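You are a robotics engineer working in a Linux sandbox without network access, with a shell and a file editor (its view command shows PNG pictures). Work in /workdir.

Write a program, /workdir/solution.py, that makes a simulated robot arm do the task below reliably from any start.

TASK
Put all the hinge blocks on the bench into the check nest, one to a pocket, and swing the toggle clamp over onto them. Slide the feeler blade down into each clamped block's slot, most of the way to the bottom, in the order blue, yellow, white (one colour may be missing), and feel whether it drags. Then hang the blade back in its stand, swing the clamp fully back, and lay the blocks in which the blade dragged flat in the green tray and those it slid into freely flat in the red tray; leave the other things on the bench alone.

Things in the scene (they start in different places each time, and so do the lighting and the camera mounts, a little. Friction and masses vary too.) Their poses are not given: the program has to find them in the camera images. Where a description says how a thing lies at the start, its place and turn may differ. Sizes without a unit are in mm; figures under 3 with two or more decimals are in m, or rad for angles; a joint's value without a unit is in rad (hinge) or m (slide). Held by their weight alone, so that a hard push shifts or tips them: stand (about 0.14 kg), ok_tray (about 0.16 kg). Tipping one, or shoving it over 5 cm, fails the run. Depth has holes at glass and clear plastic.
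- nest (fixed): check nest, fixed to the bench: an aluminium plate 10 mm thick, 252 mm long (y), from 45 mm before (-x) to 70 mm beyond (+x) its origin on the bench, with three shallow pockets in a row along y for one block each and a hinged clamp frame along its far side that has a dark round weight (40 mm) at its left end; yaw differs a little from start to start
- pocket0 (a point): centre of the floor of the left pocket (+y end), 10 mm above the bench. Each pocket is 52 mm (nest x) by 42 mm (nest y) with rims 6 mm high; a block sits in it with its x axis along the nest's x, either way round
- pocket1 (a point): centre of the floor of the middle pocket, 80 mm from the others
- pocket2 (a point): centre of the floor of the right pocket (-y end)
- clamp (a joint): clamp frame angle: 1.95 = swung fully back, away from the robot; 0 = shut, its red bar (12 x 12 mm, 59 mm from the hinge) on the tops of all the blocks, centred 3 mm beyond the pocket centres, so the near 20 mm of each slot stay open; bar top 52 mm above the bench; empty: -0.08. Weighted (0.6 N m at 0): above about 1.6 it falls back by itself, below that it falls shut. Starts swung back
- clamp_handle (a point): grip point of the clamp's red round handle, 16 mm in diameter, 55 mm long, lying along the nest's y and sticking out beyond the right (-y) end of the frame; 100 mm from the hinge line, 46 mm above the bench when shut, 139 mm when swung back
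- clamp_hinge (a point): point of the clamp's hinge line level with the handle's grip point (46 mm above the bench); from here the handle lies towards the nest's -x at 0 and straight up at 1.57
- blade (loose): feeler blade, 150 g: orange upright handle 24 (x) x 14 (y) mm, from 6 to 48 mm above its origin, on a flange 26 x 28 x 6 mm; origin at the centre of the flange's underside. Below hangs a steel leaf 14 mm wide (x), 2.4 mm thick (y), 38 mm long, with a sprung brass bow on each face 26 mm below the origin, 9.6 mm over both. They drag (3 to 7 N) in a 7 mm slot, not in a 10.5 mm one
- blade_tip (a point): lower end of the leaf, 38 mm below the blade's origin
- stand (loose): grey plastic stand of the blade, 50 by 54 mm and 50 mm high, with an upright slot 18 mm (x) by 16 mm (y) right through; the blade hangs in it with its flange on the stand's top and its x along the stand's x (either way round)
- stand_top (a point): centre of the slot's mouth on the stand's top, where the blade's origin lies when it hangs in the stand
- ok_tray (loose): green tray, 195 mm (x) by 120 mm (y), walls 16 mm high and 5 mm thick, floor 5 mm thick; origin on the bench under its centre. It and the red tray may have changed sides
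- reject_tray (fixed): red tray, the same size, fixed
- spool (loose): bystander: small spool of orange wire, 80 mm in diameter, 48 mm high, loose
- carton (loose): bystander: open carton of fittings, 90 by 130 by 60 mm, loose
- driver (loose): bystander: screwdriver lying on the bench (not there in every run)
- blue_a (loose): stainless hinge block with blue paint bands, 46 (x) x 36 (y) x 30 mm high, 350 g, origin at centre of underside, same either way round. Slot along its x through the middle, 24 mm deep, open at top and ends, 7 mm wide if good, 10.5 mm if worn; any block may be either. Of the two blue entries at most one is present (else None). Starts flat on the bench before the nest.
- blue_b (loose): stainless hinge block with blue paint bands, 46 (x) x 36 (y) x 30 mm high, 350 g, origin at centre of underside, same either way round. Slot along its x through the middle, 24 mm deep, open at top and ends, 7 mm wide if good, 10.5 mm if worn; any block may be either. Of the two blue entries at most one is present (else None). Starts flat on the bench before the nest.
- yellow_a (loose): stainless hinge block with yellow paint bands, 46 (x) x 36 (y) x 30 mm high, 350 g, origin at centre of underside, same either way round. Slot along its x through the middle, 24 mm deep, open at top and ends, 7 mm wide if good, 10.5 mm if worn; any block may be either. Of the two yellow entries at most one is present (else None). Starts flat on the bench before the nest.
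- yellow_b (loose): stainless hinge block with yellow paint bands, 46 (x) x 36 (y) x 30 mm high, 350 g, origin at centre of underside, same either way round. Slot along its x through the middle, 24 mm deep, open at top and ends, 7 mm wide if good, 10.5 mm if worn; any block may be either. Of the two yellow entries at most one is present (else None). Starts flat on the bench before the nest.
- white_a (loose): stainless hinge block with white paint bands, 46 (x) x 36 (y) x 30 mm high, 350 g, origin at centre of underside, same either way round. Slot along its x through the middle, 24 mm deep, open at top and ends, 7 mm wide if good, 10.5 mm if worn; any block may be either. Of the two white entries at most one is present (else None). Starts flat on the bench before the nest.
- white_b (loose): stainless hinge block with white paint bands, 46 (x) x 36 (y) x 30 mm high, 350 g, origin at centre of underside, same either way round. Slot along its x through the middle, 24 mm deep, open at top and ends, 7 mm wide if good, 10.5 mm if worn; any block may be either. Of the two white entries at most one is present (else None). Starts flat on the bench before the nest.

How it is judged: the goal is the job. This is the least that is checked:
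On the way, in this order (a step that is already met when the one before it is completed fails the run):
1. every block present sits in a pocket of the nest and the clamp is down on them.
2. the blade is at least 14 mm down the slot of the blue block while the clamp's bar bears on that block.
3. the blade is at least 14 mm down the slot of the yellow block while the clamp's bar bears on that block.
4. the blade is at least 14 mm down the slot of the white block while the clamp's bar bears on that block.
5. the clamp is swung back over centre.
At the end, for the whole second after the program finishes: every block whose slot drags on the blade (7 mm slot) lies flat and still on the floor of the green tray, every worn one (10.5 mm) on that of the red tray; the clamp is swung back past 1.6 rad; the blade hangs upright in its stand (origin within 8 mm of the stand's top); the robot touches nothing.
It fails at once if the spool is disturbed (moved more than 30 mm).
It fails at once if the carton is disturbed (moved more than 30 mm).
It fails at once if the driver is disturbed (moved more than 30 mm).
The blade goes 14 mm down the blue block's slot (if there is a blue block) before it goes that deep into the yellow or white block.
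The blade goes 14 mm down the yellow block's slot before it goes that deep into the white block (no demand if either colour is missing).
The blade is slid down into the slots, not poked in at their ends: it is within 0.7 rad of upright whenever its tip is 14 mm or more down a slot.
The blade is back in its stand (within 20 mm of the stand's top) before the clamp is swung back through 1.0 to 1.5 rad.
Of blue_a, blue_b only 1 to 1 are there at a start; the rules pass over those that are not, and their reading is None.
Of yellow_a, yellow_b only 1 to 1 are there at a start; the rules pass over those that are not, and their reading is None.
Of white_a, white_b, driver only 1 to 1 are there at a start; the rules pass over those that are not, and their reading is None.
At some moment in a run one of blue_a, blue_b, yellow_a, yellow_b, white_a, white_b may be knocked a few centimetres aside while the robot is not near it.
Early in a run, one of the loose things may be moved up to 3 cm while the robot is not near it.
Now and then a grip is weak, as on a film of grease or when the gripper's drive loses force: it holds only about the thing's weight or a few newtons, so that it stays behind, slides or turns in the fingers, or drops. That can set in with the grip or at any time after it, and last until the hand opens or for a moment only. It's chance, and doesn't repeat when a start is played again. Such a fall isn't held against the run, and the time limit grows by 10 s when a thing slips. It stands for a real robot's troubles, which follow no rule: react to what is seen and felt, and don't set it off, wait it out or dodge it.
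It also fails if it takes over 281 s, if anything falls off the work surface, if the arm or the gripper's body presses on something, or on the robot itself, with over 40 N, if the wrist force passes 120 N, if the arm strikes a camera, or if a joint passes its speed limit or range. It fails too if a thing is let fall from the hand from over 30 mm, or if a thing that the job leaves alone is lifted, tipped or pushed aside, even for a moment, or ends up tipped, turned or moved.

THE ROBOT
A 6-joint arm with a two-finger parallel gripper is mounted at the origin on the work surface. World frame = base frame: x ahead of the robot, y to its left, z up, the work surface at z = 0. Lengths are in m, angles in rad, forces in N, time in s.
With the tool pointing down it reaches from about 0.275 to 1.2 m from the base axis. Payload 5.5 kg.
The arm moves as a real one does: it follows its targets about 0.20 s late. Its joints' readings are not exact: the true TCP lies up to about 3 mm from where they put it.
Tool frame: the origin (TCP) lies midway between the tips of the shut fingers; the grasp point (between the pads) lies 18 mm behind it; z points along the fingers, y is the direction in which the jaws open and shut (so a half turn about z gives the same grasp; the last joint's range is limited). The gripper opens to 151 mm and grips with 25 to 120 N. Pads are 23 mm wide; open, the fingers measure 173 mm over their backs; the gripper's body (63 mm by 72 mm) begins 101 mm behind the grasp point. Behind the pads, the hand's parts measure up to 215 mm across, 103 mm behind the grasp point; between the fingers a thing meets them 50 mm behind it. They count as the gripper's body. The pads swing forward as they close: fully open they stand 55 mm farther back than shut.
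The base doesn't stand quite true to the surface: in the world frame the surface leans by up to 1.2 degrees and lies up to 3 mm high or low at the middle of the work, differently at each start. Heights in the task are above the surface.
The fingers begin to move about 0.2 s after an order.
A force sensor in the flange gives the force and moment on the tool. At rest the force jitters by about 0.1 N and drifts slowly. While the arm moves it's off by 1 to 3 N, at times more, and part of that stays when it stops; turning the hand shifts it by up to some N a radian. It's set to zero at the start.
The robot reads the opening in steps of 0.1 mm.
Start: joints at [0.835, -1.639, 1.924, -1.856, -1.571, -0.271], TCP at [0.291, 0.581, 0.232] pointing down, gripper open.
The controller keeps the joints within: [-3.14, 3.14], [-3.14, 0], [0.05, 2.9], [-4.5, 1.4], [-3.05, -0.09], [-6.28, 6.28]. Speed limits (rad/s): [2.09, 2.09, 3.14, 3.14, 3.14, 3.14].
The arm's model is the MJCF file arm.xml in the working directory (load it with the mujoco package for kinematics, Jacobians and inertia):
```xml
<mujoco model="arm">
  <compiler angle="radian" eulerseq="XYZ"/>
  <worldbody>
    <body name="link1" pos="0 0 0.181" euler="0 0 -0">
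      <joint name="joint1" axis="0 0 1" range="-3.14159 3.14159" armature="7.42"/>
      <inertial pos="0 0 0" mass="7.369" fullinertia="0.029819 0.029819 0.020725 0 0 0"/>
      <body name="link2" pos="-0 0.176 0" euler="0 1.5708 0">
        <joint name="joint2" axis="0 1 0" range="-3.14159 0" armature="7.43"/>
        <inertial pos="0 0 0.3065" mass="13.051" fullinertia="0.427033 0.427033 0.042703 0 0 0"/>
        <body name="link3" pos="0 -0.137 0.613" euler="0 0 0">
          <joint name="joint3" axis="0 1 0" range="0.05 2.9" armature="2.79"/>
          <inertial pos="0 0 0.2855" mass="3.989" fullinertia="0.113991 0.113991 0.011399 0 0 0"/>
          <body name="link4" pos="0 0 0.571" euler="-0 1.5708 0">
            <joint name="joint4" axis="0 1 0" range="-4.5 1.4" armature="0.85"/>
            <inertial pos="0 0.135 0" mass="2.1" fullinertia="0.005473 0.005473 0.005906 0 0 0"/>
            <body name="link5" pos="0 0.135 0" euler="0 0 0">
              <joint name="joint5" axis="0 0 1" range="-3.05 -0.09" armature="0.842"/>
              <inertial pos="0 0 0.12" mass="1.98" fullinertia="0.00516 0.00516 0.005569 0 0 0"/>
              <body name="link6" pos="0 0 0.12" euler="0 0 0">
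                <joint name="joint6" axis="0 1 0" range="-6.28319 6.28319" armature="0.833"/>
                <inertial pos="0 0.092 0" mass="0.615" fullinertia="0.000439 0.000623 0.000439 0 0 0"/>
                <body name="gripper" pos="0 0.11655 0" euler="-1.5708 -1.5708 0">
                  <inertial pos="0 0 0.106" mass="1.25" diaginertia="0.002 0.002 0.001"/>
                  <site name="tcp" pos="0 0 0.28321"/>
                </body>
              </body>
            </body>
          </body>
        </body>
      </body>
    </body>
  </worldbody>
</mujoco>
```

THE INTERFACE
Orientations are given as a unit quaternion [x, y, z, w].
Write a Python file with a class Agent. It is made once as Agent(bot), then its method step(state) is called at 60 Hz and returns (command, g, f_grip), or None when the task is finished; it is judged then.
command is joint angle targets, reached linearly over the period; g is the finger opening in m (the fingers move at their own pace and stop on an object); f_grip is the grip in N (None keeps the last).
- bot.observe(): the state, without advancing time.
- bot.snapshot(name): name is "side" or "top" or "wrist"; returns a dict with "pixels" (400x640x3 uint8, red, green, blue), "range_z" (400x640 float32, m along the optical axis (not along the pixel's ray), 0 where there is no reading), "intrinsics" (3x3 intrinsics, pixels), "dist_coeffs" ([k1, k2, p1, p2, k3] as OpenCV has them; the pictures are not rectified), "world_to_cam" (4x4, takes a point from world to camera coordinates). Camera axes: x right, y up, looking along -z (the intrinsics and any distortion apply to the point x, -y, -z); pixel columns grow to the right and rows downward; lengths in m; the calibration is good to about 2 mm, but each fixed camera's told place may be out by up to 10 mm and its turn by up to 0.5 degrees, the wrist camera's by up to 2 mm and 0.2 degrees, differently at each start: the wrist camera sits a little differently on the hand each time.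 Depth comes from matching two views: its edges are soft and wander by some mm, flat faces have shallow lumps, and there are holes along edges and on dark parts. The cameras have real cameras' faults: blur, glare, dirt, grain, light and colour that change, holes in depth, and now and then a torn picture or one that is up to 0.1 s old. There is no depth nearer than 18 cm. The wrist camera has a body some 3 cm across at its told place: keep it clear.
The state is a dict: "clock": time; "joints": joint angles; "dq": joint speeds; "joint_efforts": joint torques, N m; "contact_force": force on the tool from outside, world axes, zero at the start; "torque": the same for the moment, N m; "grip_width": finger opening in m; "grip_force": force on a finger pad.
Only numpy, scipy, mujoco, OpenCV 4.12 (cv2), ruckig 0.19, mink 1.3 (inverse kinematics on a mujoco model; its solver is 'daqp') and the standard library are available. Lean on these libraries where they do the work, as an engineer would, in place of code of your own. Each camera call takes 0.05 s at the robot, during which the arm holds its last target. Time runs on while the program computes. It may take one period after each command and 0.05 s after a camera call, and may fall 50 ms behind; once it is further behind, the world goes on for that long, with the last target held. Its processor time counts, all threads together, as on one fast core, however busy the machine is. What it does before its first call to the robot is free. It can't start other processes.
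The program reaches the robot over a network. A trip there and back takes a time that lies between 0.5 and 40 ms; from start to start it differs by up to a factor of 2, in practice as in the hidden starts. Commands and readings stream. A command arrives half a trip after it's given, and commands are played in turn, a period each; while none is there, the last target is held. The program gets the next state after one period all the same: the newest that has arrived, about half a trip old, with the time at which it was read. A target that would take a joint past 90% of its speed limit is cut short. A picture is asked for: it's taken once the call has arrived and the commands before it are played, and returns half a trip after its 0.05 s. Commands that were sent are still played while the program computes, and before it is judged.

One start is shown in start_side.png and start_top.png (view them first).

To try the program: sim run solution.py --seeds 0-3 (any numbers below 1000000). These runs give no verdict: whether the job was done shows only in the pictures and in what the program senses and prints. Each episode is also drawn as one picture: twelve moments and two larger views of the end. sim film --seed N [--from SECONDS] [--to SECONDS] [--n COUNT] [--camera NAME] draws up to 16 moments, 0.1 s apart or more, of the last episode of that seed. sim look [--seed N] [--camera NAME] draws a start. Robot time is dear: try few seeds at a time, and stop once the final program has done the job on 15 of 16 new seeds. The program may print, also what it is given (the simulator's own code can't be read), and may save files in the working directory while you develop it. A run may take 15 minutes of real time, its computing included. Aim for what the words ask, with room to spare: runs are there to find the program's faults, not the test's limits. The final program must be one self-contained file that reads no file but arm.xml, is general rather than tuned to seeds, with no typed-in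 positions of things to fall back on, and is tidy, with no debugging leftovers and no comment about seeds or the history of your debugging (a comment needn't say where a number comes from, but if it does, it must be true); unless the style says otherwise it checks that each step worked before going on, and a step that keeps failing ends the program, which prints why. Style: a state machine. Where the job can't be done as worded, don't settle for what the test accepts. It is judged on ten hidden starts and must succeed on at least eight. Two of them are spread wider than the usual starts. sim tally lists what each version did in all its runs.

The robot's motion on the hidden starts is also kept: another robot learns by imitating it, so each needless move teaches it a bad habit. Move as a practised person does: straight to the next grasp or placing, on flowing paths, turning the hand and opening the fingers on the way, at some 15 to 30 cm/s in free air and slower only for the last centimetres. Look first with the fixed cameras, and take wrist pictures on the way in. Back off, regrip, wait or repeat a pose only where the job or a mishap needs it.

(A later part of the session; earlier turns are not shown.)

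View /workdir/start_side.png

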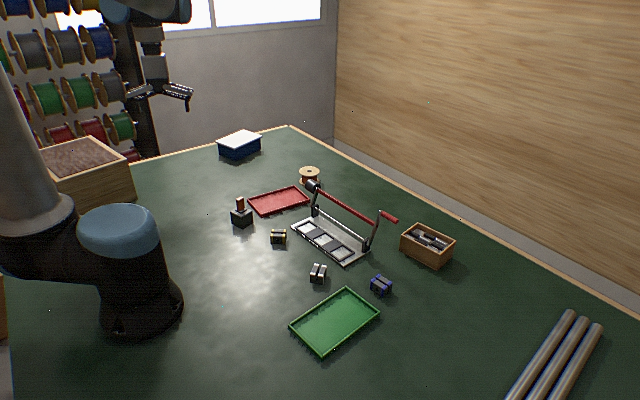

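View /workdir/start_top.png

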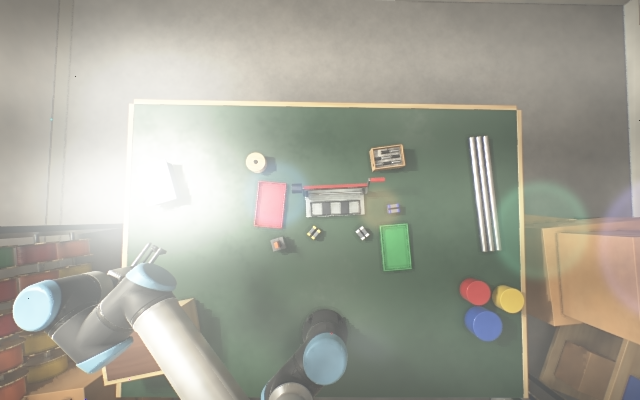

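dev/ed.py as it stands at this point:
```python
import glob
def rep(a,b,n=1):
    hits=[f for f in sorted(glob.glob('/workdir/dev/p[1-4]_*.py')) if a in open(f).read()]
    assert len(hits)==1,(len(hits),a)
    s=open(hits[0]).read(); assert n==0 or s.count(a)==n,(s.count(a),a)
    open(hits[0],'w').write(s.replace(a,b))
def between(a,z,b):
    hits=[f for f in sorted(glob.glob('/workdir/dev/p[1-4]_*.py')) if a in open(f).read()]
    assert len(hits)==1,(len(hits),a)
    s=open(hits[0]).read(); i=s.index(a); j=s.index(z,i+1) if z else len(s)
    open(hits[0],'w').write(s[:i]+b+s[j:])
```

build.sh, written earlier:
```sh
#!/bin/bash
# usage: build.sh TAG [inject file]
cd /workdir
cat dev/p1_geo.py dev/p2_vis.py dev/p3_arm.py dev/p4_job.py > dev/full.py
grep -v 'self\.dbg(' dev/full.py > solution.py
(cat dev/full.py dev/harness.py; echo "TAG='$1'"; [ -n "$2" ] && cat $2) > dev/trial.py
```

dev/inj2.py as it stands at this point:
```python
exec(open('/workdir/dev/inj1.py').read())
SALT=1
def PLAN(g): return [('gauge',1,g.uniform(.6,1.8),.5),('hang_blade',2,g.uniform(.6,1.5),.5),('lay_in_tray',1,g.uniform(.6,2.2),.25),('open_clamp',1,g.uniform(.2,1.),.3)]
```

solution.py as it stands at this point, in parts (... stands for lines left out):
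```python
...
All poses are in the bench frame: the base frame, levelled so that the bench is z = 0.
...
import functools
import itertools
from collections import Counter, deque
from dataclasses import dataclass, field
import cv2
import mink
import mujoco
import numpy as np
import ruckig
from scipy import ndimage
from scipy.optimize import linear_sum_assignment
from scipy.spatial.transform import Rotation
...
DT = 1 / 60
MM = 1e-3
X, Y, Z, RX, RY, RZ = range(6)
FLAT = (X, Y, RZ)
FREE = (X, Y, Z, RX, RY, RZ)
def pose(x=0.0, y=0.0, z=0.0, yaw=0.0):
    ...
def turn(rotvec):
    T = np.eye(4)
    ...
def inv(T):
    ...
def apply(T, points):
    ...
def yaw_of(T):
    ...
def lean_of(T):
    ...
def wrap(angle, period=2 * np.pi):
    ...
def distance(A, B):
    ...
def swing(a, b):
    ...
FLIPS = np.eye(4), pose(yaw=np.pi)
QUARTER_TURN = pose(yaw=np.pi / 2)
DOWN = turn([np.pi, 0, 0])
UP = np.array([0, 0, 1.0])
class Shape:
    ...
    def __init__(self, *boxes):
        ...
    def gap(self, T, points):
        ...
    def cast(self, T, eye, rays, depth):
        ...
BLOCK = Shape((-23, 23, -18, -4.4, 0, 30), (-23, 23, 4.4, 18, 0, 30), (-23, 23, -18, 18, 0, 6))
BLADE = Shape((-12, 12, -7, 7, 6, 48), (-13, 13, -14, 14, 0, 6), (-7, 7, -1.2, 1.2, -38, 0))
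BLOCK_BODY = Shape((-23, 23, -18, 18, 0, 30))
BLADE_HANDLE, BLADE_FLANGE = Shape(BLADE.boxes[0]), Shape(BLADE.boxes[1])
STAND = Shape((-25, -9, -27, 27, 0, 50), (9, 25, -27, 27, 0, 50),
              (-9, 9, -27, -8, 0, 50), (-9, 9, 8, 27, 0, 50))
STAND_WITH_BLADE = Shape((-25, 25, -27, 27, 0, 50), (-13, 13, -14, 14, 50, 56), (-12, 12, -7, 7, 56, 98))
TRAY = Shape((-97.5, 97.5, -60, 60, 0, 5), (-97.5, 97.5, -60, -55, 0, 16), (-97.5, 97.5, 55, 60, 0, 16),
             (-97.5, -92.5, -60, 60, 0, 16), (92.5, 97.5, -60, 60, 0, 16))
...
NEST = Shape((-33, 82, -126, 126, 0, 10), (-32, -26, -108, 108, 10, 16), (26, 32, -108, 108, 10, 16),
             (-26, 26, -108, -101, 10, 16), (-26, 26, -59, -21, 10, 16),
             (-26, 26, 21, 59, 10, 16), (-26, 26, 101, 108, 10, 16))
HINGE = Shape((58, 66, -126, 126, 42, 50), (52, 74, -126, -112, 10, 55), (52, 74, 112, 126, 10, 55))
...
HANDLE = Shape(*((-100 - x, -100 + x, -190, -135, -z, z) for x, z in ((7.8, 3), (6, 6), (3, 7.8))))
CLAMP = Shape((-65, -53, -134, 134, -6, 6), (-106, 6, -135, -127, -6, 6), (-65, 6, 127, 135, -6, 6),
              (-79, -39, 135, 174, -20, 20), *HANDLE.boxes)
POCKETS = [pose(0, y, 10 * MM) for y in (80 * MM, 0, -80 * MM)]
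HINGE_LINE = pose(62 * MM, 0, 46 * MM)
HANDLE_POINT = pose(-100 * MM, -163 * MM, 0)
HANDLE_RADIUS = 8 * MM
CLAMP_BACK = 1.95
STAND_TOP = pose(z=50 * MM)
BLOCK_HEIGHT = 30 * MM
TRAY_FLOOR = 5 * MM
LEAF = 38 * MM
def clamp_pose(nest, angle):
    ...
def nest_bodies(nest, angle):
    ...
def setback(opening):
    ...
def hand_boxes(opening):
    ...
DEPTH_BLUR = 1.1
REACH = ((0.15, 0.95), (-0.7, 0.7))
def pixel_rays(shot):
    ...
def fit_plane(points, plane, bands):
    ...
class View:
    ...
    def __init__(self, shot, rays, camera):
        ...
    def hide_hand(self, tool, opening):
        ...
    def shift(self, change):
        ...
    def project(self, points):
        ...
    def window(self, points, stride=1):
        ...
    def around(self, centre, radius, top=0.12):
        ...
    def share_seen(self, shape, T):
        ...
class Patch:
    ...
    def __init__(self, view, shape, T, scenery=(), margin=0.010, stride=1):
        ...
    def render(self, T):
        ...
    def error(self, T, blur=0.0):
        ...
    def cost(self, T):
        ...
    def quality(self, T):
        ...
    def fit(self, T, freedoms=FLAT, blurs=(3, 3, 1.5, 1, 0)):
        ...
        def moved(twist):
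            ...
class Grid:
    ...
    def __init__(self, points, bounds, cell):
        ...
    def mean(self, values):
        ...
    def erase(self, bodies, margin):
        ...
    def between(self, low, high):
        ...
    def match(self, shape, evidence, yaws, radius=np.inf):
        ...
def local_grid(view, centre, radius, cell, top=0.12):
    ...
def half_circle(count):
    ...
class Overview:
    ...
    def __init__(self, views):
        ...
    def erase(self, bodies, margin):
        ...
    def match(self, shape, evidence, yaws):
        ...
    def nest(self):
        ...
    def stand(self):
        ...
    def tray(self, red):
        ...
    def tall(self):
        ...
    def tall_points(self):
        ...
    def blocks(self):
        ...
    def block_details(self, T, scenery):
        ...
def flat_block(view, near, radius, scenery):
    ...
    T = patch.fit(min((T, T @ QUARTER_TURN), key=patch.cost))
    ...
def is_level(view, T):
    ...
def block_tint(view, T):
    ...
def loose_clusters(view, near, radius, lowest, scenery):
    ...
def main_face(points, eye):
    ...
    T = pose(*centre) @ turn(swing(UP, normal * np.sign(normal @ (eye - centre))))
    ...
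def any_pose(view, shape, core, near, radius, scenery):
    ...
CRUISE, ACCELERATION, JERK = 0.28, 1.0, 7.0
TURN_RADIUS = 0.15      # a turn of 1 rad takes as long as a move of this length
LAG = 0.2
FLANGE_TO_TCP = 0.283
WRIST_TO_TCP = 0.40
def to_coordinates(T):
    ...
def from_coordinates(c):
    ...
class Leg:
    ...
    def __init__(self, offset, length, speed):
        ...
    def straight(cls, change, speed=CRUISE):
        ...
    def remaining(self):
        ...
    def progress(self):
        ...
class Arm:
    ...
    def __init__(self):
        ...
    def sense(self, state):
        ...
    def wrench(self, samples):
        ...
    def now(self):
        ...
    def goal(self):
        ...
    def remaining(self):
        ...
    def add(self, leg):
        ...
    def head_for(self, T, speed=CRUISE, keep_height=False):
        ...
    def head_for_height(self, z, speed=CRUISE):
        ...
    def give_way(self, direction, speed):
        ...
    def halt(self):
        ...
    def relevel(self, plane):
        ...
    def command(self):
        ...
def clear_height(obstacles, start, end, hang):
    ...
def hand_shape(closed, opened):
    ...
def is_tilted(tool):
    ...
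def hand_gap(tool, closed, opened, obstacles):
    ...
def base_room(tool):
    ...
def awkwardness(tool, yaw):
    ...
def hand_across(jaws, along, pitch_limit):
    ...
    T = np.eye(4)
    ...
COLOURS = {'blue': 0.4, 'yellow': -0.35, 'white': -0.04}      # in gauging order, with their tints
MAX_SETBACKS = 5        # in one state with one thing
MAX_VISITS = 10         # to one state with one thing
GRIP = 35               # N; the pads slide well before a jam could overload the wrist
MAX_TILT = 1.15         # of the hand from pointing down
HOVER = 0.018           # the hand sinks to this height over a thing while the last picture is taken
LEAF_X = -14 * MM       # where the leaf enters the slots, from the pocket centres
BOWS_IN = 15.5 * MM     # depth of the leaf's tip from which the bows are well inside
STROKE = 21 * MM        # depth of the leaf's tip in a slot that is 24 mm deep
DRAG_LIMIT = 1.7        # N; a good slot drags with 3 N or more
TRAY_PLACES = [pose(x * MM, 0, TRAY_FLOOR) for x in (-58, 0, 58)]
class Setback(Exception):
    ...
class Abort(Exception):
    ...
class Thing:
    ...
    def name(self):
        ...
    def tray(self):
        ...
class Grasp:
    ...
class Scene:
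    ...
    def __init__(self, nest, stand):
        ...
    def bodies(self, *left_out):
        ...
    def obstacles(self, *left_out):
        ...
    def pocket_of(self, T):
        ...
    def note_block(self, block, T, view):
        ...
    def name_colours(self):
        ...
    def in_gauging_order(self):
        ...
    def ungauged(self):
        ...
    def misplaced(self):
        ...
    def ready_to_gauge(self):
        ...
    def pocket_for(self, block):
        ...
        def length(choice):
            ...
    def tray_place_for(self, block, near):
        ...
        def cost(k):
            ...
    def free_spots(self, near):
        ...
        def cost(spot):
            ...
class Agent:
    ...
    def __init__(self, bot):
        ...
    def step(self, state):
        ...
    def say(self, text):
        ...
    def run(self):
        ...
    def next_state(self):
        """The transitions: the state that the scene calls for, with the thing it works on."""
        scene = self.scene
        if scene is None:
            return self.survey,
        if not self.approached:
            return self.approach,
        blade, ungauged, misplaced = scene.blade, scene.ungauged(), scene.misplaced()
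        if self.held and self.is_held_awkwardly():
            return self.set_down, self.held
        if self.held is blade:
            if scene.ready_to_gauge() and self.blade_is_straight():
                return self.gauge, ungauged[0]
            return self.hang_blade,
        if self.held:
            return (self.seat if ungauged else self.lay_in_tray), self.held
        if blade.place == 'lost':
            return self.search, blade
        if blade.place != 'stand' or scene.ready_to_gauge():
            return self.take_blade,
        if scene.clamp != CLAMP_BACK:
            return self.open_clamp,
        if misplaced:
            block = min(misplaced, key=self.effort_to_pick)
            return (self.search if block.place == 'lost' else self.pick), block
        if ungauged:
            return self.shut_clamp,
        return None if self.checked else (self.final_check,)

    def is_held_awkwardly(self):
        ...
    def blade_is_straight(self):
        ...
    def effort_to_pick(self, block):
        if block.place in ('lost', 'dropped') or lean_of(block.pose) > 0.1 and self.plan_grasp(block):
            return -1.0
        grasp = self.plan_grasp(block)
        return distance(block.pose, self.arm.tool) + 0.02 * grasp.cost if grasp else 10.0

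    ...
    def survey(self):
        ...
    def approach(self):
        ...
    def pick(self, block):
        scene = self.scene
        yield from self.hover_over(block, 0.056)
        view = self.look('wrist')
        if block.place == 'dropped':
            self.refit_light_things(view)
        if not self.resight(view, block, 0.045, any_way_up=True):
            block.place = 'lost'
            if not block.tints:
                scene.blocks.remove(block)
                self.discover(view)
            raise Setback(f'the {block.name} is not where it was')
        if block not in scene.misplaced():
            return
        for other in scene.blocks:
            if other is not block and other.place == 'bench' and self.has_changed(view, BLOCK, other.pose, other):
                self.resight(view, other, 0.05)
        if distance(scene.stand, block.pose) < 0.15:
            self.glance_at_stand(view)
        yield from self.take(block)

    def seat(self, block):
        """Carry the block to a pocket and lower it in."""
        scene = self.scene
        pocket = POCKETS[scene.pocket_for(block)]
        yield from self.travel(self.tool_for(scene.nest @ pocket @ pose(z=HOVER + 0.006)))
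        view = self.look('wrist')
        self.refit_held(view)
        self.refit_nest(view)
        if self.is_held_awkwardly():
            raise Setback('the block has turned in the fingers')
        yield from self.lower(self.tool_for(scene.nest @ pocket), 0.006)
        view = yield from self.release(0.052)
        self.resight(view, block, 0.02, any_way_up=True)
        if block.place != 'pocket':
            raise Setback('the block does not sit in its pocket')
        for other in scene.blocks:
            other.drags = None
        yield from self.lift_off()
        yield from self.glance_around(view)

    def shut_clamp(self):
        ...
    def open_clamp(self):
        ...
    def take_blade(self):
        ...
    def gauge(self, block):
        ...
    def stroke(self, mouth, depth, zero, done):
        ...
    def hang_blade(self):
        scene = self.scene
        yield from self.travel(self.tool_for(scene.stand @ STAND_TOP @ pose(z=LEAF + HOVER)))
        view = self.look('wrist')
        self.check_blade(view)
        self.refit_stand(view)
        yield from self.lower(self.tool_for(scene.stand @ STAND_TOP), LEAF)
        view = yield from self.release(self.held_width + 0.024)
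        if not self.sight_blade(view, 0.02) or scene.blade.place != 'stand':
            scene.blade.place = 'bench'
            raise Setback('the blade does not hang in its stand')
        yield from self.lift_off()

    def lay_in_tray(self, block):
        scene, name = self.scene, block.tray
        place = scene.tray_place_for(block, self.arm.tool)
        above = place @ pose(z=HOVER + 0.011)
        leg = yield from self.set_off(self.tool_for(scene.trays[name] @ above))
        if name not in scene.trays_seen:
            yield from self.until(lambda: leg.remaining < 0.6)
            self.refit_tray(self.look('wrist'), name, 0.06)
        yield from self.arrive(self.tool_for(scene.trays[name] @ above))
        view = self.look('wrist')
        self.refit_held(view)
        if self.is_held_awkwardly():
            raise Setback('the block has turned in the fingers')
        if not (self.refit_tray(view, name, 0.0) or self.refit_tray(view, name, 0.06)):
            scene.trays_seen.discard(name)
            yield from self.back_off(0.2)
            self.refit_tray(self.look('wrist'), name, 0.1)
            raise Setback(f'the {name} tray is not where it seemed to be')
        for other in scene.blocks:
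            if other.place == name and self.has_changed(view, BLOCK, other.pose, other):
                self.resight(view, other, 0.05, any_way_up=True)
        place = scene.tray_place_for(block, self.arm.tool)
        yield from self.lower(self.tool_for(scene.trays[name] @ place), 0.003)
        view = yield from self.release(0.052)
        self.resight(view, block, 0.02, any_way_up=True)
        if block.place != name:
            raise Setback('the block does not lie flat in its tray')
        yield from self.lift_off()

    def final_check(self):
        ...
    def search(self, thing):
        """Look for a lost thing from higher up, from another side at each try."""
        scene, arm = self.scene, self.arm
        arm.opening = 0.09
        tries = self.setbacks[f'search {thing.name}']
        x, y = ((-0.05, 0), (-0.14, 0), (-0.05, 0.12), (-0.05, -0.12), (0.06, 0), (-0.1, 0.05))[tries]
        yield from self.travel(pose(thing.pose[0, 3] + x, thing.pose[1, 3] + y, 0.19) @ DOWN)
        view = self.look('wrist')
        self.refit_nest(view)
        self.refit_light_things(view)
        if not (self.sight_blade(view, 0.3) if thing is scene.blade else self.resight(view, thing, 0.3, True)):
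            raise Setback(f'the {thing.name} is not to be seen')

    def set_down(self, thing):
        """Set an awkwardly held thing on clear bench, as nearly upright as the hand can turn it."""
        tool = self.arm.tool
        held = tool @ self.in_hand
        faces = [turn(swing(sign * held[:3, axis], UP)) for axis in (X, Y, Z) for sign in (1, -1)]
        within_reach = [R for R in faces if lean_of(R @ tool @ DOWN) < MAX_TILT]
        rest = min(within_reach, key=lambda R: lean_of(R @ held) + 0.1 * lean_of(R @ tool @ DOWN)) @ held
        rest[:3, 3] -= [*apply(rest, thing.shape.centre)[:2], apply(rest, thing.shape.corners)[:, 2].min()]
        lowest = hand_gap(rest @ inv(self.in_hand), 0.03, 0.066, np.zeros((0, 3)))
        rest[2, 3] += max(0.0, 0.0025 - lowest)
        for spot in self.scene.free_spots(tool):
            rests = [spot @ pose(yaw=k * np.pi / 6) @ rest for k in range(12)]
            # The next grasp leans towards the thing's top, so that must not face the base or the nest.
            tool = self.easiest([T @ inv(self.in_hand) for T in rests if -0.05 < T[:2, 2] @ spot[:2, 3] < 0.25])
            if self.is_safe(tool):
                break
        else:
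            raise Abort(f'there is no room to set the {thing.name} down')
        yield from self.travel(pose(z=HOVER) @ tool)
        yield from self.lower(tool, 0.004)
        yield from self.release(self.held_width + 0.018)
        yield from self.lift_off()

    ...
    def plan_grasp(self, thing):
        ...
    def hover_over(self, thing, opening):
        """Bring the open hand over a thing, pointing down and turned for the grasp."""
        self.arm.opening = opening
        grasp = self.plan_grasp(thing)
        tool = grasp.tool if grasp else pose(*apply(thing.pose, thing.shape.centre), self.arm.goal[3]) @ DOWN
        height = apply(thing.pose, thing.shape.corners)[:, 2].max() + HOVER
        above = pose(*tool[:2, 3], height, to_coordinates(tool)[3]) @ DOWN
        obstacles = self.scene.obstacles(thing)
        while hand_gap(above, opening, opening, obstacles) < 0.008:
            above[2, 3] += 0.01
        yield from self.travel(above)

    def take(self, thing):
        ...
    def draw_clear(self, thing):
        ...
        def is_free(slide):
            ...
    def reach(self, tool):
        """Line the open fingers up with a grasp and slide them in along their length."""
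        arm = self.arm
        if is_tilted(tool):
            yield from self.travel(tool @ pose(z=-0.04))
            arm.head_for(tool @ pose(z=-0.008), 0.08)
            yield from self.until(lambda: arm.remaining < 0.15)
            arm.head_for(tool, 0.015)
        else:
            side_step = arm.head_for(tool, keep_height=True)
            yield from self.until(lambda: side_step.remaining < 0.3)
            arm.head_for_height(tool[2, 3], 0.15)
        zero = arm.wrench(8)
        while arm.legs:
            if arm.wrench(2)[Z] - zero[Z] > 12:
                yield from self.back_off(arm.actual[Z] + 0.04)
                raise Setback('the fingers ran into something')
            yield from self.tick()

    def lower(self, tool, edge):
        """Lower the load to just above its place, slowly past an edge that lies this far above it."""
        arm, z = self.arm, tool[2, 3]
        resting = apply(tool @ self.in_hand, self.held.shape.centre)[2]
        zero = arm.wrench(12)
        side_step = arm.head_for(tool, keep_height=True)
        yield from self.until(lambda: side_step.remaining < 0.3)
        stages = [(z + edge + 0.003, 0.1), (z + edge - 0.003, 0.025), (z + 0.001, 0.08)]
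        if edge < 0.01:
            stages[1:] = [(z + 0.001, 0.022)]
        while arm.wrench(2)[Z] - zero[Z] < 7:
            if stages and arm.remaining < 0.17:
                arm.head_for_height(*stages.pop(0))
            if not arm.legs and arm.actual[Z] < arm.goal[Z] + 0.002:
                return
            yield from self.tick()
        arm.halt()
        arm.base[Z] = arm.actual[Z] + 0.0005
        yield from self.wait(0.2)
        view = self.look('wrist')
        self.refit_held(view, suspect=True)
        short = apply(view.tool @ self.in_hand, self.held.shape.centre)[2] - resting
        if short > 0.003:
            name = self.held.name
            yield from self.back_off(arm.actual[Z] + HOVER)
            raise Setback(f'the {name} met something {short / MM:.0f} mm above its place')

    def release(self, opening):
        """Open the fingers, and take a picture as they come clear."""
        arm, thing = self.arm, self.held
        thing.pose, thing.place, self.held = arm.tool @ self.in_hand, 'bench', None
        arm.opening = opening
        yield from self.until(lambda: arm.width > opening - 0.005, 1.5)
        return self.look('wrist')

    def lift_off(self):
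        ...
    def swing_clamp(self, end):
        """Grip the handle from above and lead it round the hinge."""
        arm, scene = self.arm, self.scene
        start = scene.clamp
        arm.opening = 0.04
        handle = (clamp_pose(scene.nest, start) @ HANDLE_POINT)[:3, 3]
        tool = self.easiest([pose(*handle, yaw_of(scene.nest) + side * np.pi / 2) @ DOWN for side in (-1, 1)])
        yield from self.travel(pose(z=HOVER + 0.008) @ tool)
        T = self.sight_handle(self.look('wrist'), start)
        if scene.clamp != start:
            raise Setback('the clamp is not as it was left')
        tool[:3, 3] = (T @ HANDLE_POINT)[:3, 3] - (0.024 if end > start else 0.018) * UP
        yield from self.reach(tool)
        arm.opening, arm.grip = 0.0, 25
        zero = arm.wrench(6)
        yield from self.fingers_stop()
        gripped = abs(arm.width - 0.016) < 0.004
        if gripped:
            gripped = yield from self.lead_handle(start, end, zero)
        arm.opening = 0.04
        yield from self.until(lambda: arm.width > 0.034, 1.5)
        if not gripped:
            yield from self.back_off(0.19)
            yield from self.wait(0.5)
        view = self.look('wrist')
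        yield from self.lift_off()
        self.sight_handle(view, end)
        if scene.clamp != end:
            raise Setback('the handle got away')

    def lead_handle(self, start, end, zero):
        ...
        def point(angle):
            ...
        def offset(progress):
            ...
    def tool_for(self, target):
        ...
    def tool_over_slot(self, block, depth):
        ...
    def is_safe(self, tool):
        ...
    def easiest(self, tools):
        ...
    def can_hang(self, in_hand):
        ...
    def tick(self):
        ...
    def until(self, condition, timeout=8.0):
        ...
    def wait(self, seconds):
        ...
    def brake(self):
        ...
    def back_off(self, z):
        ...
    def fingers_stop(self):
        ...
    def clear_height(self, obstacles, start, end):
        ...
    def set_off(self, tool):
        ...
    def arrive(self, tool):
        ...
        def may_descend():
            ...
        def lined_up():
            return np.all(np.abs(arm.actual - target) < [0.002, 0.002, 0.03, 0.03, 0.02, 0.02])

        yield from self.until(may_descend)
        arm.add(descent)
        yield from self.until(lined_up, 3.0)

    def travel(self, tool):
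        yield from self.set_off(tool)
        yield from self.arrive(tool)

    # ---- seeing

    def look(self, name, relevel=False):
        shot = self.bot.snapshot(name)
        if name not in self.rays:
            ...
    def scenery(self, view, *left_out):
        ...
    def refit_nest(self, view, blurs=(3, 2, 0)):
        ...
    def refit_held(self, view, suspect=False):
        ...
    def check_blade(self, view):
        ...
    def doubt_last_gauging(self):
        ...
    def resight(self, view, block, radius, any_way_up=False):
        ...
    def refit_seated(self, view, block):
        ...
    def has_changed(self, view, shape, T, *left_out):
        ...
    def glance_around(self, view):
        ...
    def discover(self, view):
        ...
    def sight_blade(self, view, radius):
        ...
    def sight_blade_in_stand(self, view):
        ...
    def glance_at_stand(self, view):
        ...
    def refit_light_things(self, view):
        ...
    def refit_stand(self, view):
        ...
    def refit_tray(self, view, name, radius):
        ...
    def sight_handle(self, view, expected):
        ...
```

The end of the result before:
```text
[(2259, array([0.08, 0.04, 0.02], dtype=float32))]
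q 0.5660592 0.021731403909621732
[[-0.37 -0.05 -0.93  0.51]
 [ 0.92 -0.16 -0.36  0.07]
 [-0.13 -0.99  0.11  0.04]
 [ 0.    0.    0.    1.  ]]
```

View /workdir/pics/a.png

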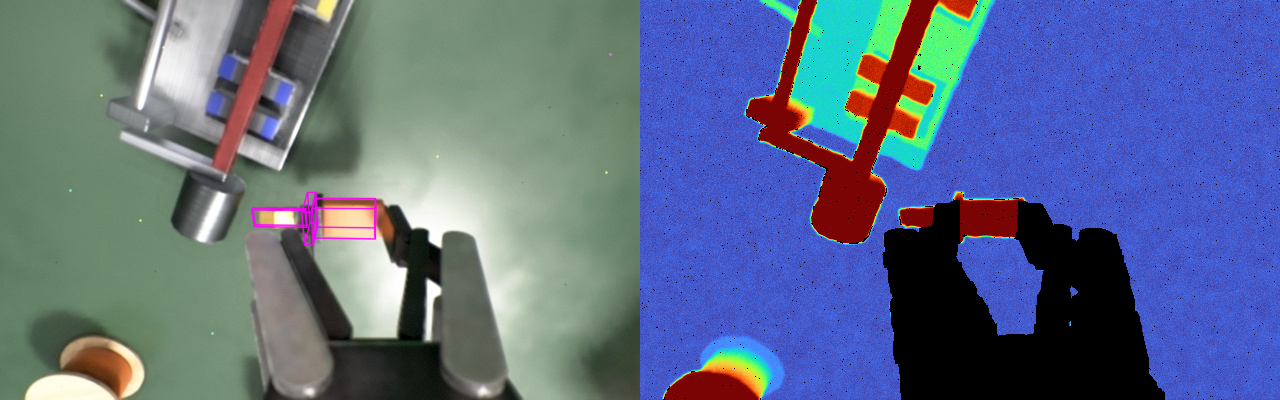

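```bash
cd /workdir/dev; python - <<'E'
from ed import *
rep('''    def travel(self, tool):
        yield from self.set_off(tool)
        yield from self.arrive(tool)
''','''    def travel(self, tool, opening=None):
        """Go to a pose. The fingers widen at once, but narrow only when they are clear."""
        if opening:
            self.arm.opening = max(self.arm.opening, opening)
        yield from self.set_off(tool)
        if opening:
            self.arm.opening = opening
        yield from self.arrive(tool)
        if opening:
            yield from self.until(lambda: self.arm.width > opening - 0.005, 1.0)
''')
rep('''        self.arm.opening = opening
        grasp = self.plan''','''        grasp = self.plan''')
rep("yield from self.travel(above)","yield from self.travel(above, opening)")
rep("        arm.opening = 0.04\n        handle =","        handle =")
rep("self.travel(pose(z=HOVER + 0.008) @ tool)","self.travel(pose(z=HOVER + HANDLE_RADIUS) @ tool, 0.04)")
rep("        scene, arm = self.scene, self.arm\n        arm.opening = 0.09\n","        scene = self.scene\n")
rep("0.19) @ DOWN)","0.19) @ DOWN, 0.09)")
rep("self.release(0.052)","self.release()",2)
rep("self.release(self.held_width + 0.024)","self.release()")
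rep("self.release(self.held_width + 0.018)","self.release()")
rep("def release(self, opening):","def release(self):")
rep("""        arm.opening = opening
        yield from self.until(lambda: arm.width > opening - 0.005, 1.5)""","""        arm.opening = self.held_width + 0.02
        yield from self.until(lambda: arm.width > arm.opening - 0.005, 1.5)""")
rep("""        yield from self.until(lambda: arm.remaining < 0.3)""","",0) if 0 else None
rep("""            yield from self.until(lambda: side_step.remaining < 0.3)
            arm.head_for_height(tool[2, 3], 0.15)""","""            yield from self.until(lambda: side_step.remaining < 0.3 and arm.width > arm.opening - 0.008)
            arm.head_for_height(tool[2, 3], 0.15)""")
E
cd ..; cat > dev/inj2.py <<'E'
exec(open('/workdir/dev/inj1.py').read())
SALT=2
def PLAN(g): return [('seat',int(g.integers(1,3)),g.uniform(.5,2.),.25),('gauge',int(g.integers(1,3)),g.uniform(.4,1.4),.5),('lay_in_tray',1,g.uniform(.5,1.2),.25),('lay_in_tray',3,g.uniform(1,2.4),.25)]
E
dev/build.sh h dev/inj2.py; sim run dev/trial.py --seeds 11,14,15,16 | grep -v '^ *[0-9.]* s '; tail -n 200 data/h_*.txt | grep -v '^       '
```

```text
seed 11: ran (119.88 s, 0.97 s of it while the program computed)
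  peaks (forces smoothed over 0.04 s; joint_speed as a share of its limit): {'wrist_N': 29.83, 'joint_speed': 0.7}
  printed:
    [('seat', 1, 1.5606889565825888, 0.25), ('gauge', 1, 1.0436106281238355, 0.5), ('lay_in_tray', 1, 0.7425613354727841, 0.25), ('lay_in_tray', 3, 1.2906163257753658, 0.25)]
    log h_7654
seed 14: ran (104.64 s, 0.69 s of it while the program computed)
  peaks (forces smoothed over 0.04 s; joint_speed as a share of its limit): {'wrist_N': 30.35, 'joint_speed': 0.63}
  printed:
    [('seat', 1, 0.7855350381461155, 0.25), ('gauge', 1, 0.5838080356984863, 0.5), ('lay_in_tray', 1, 0.9498712155515928, 0.25), ('lay_in_tray', 3, 1.8276232278073645, 0.25)]
    log h_4709
seed 15: ran (49.59 s, 1.16 s of it while the program computed)
  peaks (forces smoothed over 0.04 s; joint_speed as a share of its limit): {'wrist_N': 38.61, 'joint_speed': 0.71}
  printed:
    [('seat', 2, 1.2893593861748553, 0.25), ('gauge', 2, 0.44106429434336214, 0.5), ('lay_in_tray', 1, 1.0288676139661963, 0.25), ('lay_in_tray', 3, 2.1350408667086294, 0.25)]
    log h_335
    log h_335
    log h_335
    log h_335
    log h_335
    log h_335
    log h_335
    log h_335
seed 16: ran (114.38 s, 1.02 s of it while the program computed)
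  peaks (forces smoothed over 0.04 s; joint_speed as a share of its limit): {'wrist_N': 34.05, 'joint_speed': 0.71}
  printed:
    [('seat', 2, 1.4939266563922065, 0.25), ('gauge', 1, 0.9753635763220804, 0.5), ('lay_in_tray', 1, 0.6644441201778503, 0.25), ('lay_in_tray', 3, 2.1865533093954275, 0.25)]
    log h_785
    log h_785
seed 11 drawn, picture: /workdir/pics/film_37_11.png
seed 14 drawn, picture: /workdir/pics/film_37_14.png
seed 15 drawn, picture: /workdir/pics/film_37_15.png
seed 16 drawn, picture: /workdir/pics/film_37_16.png
4 run
==> data/h_335.txt <==
   0.0 survey
   0.3 approach
   2.7 pick yellow block
   4.8 seat yellow block
   7.7 pick blue block
  10.7 seat blue block
  12.0 INJECT ('seat', 2, 1.2893593861748553, 0.25) z=74
  12.6 setback: the blue block slipped out of the fingers
  12.8 pick blue block
  16.4 set_down blue block
  18.6 pick blue block
  20.2 seat blue block
  23.0 pick white block
  26.3 seat white block
  29.3 shut_clamp
  34.8 take_blade
  38.2 gauge blue block
  41.0 setback: the leaf was stopped 0 mm down the slot
  41.0 gauge blue block
  42.4 setback: the leaf was stopped 1 mm down the slot
  42.4 gauge blue block
  43.8 setback: the leaf was stopped 2 mm down the slot
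  43.8 gauge blue block
  45.2 setback: the leaf was stopped 2 mm down the slot
  45.2 gauge blue block
  46.6 setback: the leaf was stopped 3 mm down the slot
  46.6 gauge blue block
  48.2 setback: the leaf was stopped 5 mm down the slot
  48.2 giving up: gauge blue block keeps failing: the leaf was stopped 5 mm down the slot
==> data/h_4709.txt <==
   0.0 survey
   0.3 approach
   2.8 pick yellow block
   5.0 seat yellow block
   5.8 INJECT ('seat', 1, 0.7855350381461155, 0.25) z=69
   6.3 setback: the grip on the yellow block is giving way
   6.3 seat yellow block
   6.3 setback: the yellow block slipped out of the fingers
   6.6 pick yellow block
  11.1 set_down yellow block
  15.6 pick yellow block
  18.8 seat yellow block
  21.7 pick blue block
  24.5 seat blue block
  27.6 shut_clamp
  33.0 take_blade
  36.9 gauge blue block
  37.5 INJECT ('gauge', 1, 0.5838080356984863, 0.5) z=102
  38.3 setback: the blade slipped out of the fingers
  38.6 take_blade
  43.9 hang_blade
  48.8 take_blade
  51.9 gauge blue block
  56.0 blue block: drag 4.9 N, for the green tray
  56.0 gauge yellow block
  59.2 yellow block: drag -0.0 N, for the red tray
  59.2 hang_blade
  62.7 open_clamp
  68.9 pick blue block
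  72.3 lay_in_tray blue block
  73.3 INJECT ('lay_in_tray', 1, 0.9498712155515928, 0.25) z=73
  73.8 setback: the blue block slipped out of the fingers
  74.1 pick blue block
  76.7 lay_in_tray blue block
  79.6 pick yellow block
  83.5 lay_in_tray yellow block
  85.3 INJECT ('lay_in_tray', 3, 1.8276232278073645, 0.25) z=87
  85.7 setback: the grip on the yellow block is giving way
  85.7 lay_in_tray yellow block
  85.9 setback: the yellow block slipped out of the fingers
  86.2 pick yellow block
  91.2 set_down yellow block
  96.2 pick yellow block
  99.3 lay_in_tray yellow block
 102.4 final_check
 103.1 finished: blue block in the green tray, yellow block in the red tray
==> data/h_7654.txt <==
   0.0 survey
   0.3 approach
   2.3 pick white block
   4.8 seat white block
   6.3 INJECT ('seat', 1, 1.5606889565825888, 0.25) z=80
   6.7 setback: the grip on the white block is giving way
   6.7 seat white block
   7.0 setback: the white block slipped out of the fingers
   7.0 pick white block
   8.4 pick yellow block
  10.8 seat yellow block
  13.7 pick blue block
  16.6 seat blue block
  19.5 shut_clamp
  24.9 take_blade
  28.5 gauge blue block
  29.6 INJECT ('gauge', 1, 1.0436106281238355, 0.5) z=135
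  30.4 setback: the blade slipped out of the fingers
  30.6 take_blade
  34.5 setback: the fingers ran into something
  34.5 take_blade
  39.7 hang_blade
  44.7 take_blade
  47.8 gauge blue block
  51.9 blue block: drag 0.2 N, for the red tray
  51.9 gauge yellow block
  55.1 yellow block: drag 0.1 N, for the red tray
  55.1 gauge white block
  58.4 white block: drag 4.9 N, for the green tray
  58.4 hang_blade
  61.5 open_clamp
  67.5 pick blue block
  70.9 lay_in_tray blue block
  71.7 INJECT ('lay_in_tray', 1, 0.7425613354727841, 0.25) z=99
  72.2 setback: the blue block slipped out of the fingers
  72.5 pick blue block
  74.0 setback: the blue block is not where it was
  74.4 search blue block
  75.7 pick blue block
  79.0 set_down blue block
  81.3 pick blue block
  85.9 set_down blue block
  90.3 pick blue block
  93.5 lay_in_tray blue block
  97.4 pick white block
 101.3 lay_in_tray white block
 102.6 INJECT ('lay_in_tray', 3, 1.2906163257753658, 0.25) z=135
 103.2 setback: the white block slipped out of the fingers
 103.5 pick white block
 106.3 lay_in_tray white block
 109.7 pick yellow block
 113.5 lay_in_tray yellow block
 117.7 final_check
 118.3 finished: blue block in the red tray, yellow block in the red tray, white block in the green tray
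==> data/h_785.txt <==
   0.0 survey
   0.4 approach
   2.6 pick white block
   4.7 seat white block
   7.4 pick yellow block
  10.2 seat yellow block
  11.8 INJECT ('seat', 2, 1.4939266563922065, 0.25) z=53
  12.0 setback: the grip on the yellow block is giving way
  12.0 seat yellow block
  12.3 setback: the yellow block slipped out of the fingers
  12.6 pick yellow block
  13.2 pick blue block
  15.8 seat blue block
  18.9 shut_clamp
  24.4 take_blade
  28.1 gauge blue block
  29.1 INJECT ('gauge', 1, 0.9753635763220804, 0.5) z=135
  29.9 setback: the blade slipped out of the fingers
  30.2 take_blade
  35.2 hang_blade
  40.3 take_blade
  43.0 gauge blue block
  47.1 blue block: drag 0.2 N, for the red tray
  47.1 gauge yellow block
  50.4 yellow block: drag 4.8 N, for the green tray
  50.4 gauge white block
  53.6 white block: drag 0.0 N, for the red tray
  53.6 hang_blade
  56.9 open_clamp
  63.0 pick blue block
  66.4 lay_in_tray blue block
  67.1 INJECT ('lay_in_tray', 1, 0.6644441201778503, 0.25) z=69
  67.7 setback: the blue block slipped out of the fingers
  67.9 pick blue block
  69.4 setback: the blue block is not where it was
  69.7 search blue block
  71.1 pick blue block
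  76.2 set_down blue block
  80.3 pick blue block
  86.2 set_down blue block
  90.6 pick blue block
  93.5 lay_in_tray blue block
  97.8 pick white block
 101.5 lay_in_tray white block
 103.7 INJECT ('lay_in_tray', 3, 2.1865533093954275, 0.25) z=105
 103.9 setback: the grip on the white block is giving way
 103.9 lay_in_tray white block
 104.2 setback: the white block slipped out of the fingers
 104.2 pick white block
 104.8 pick yellow block
 108.4 lay_in_tray yellow block
 112.0 final_check
 112.7 finished: yellow block in the green tray, white block in the red tray, blue block in the red tray
```

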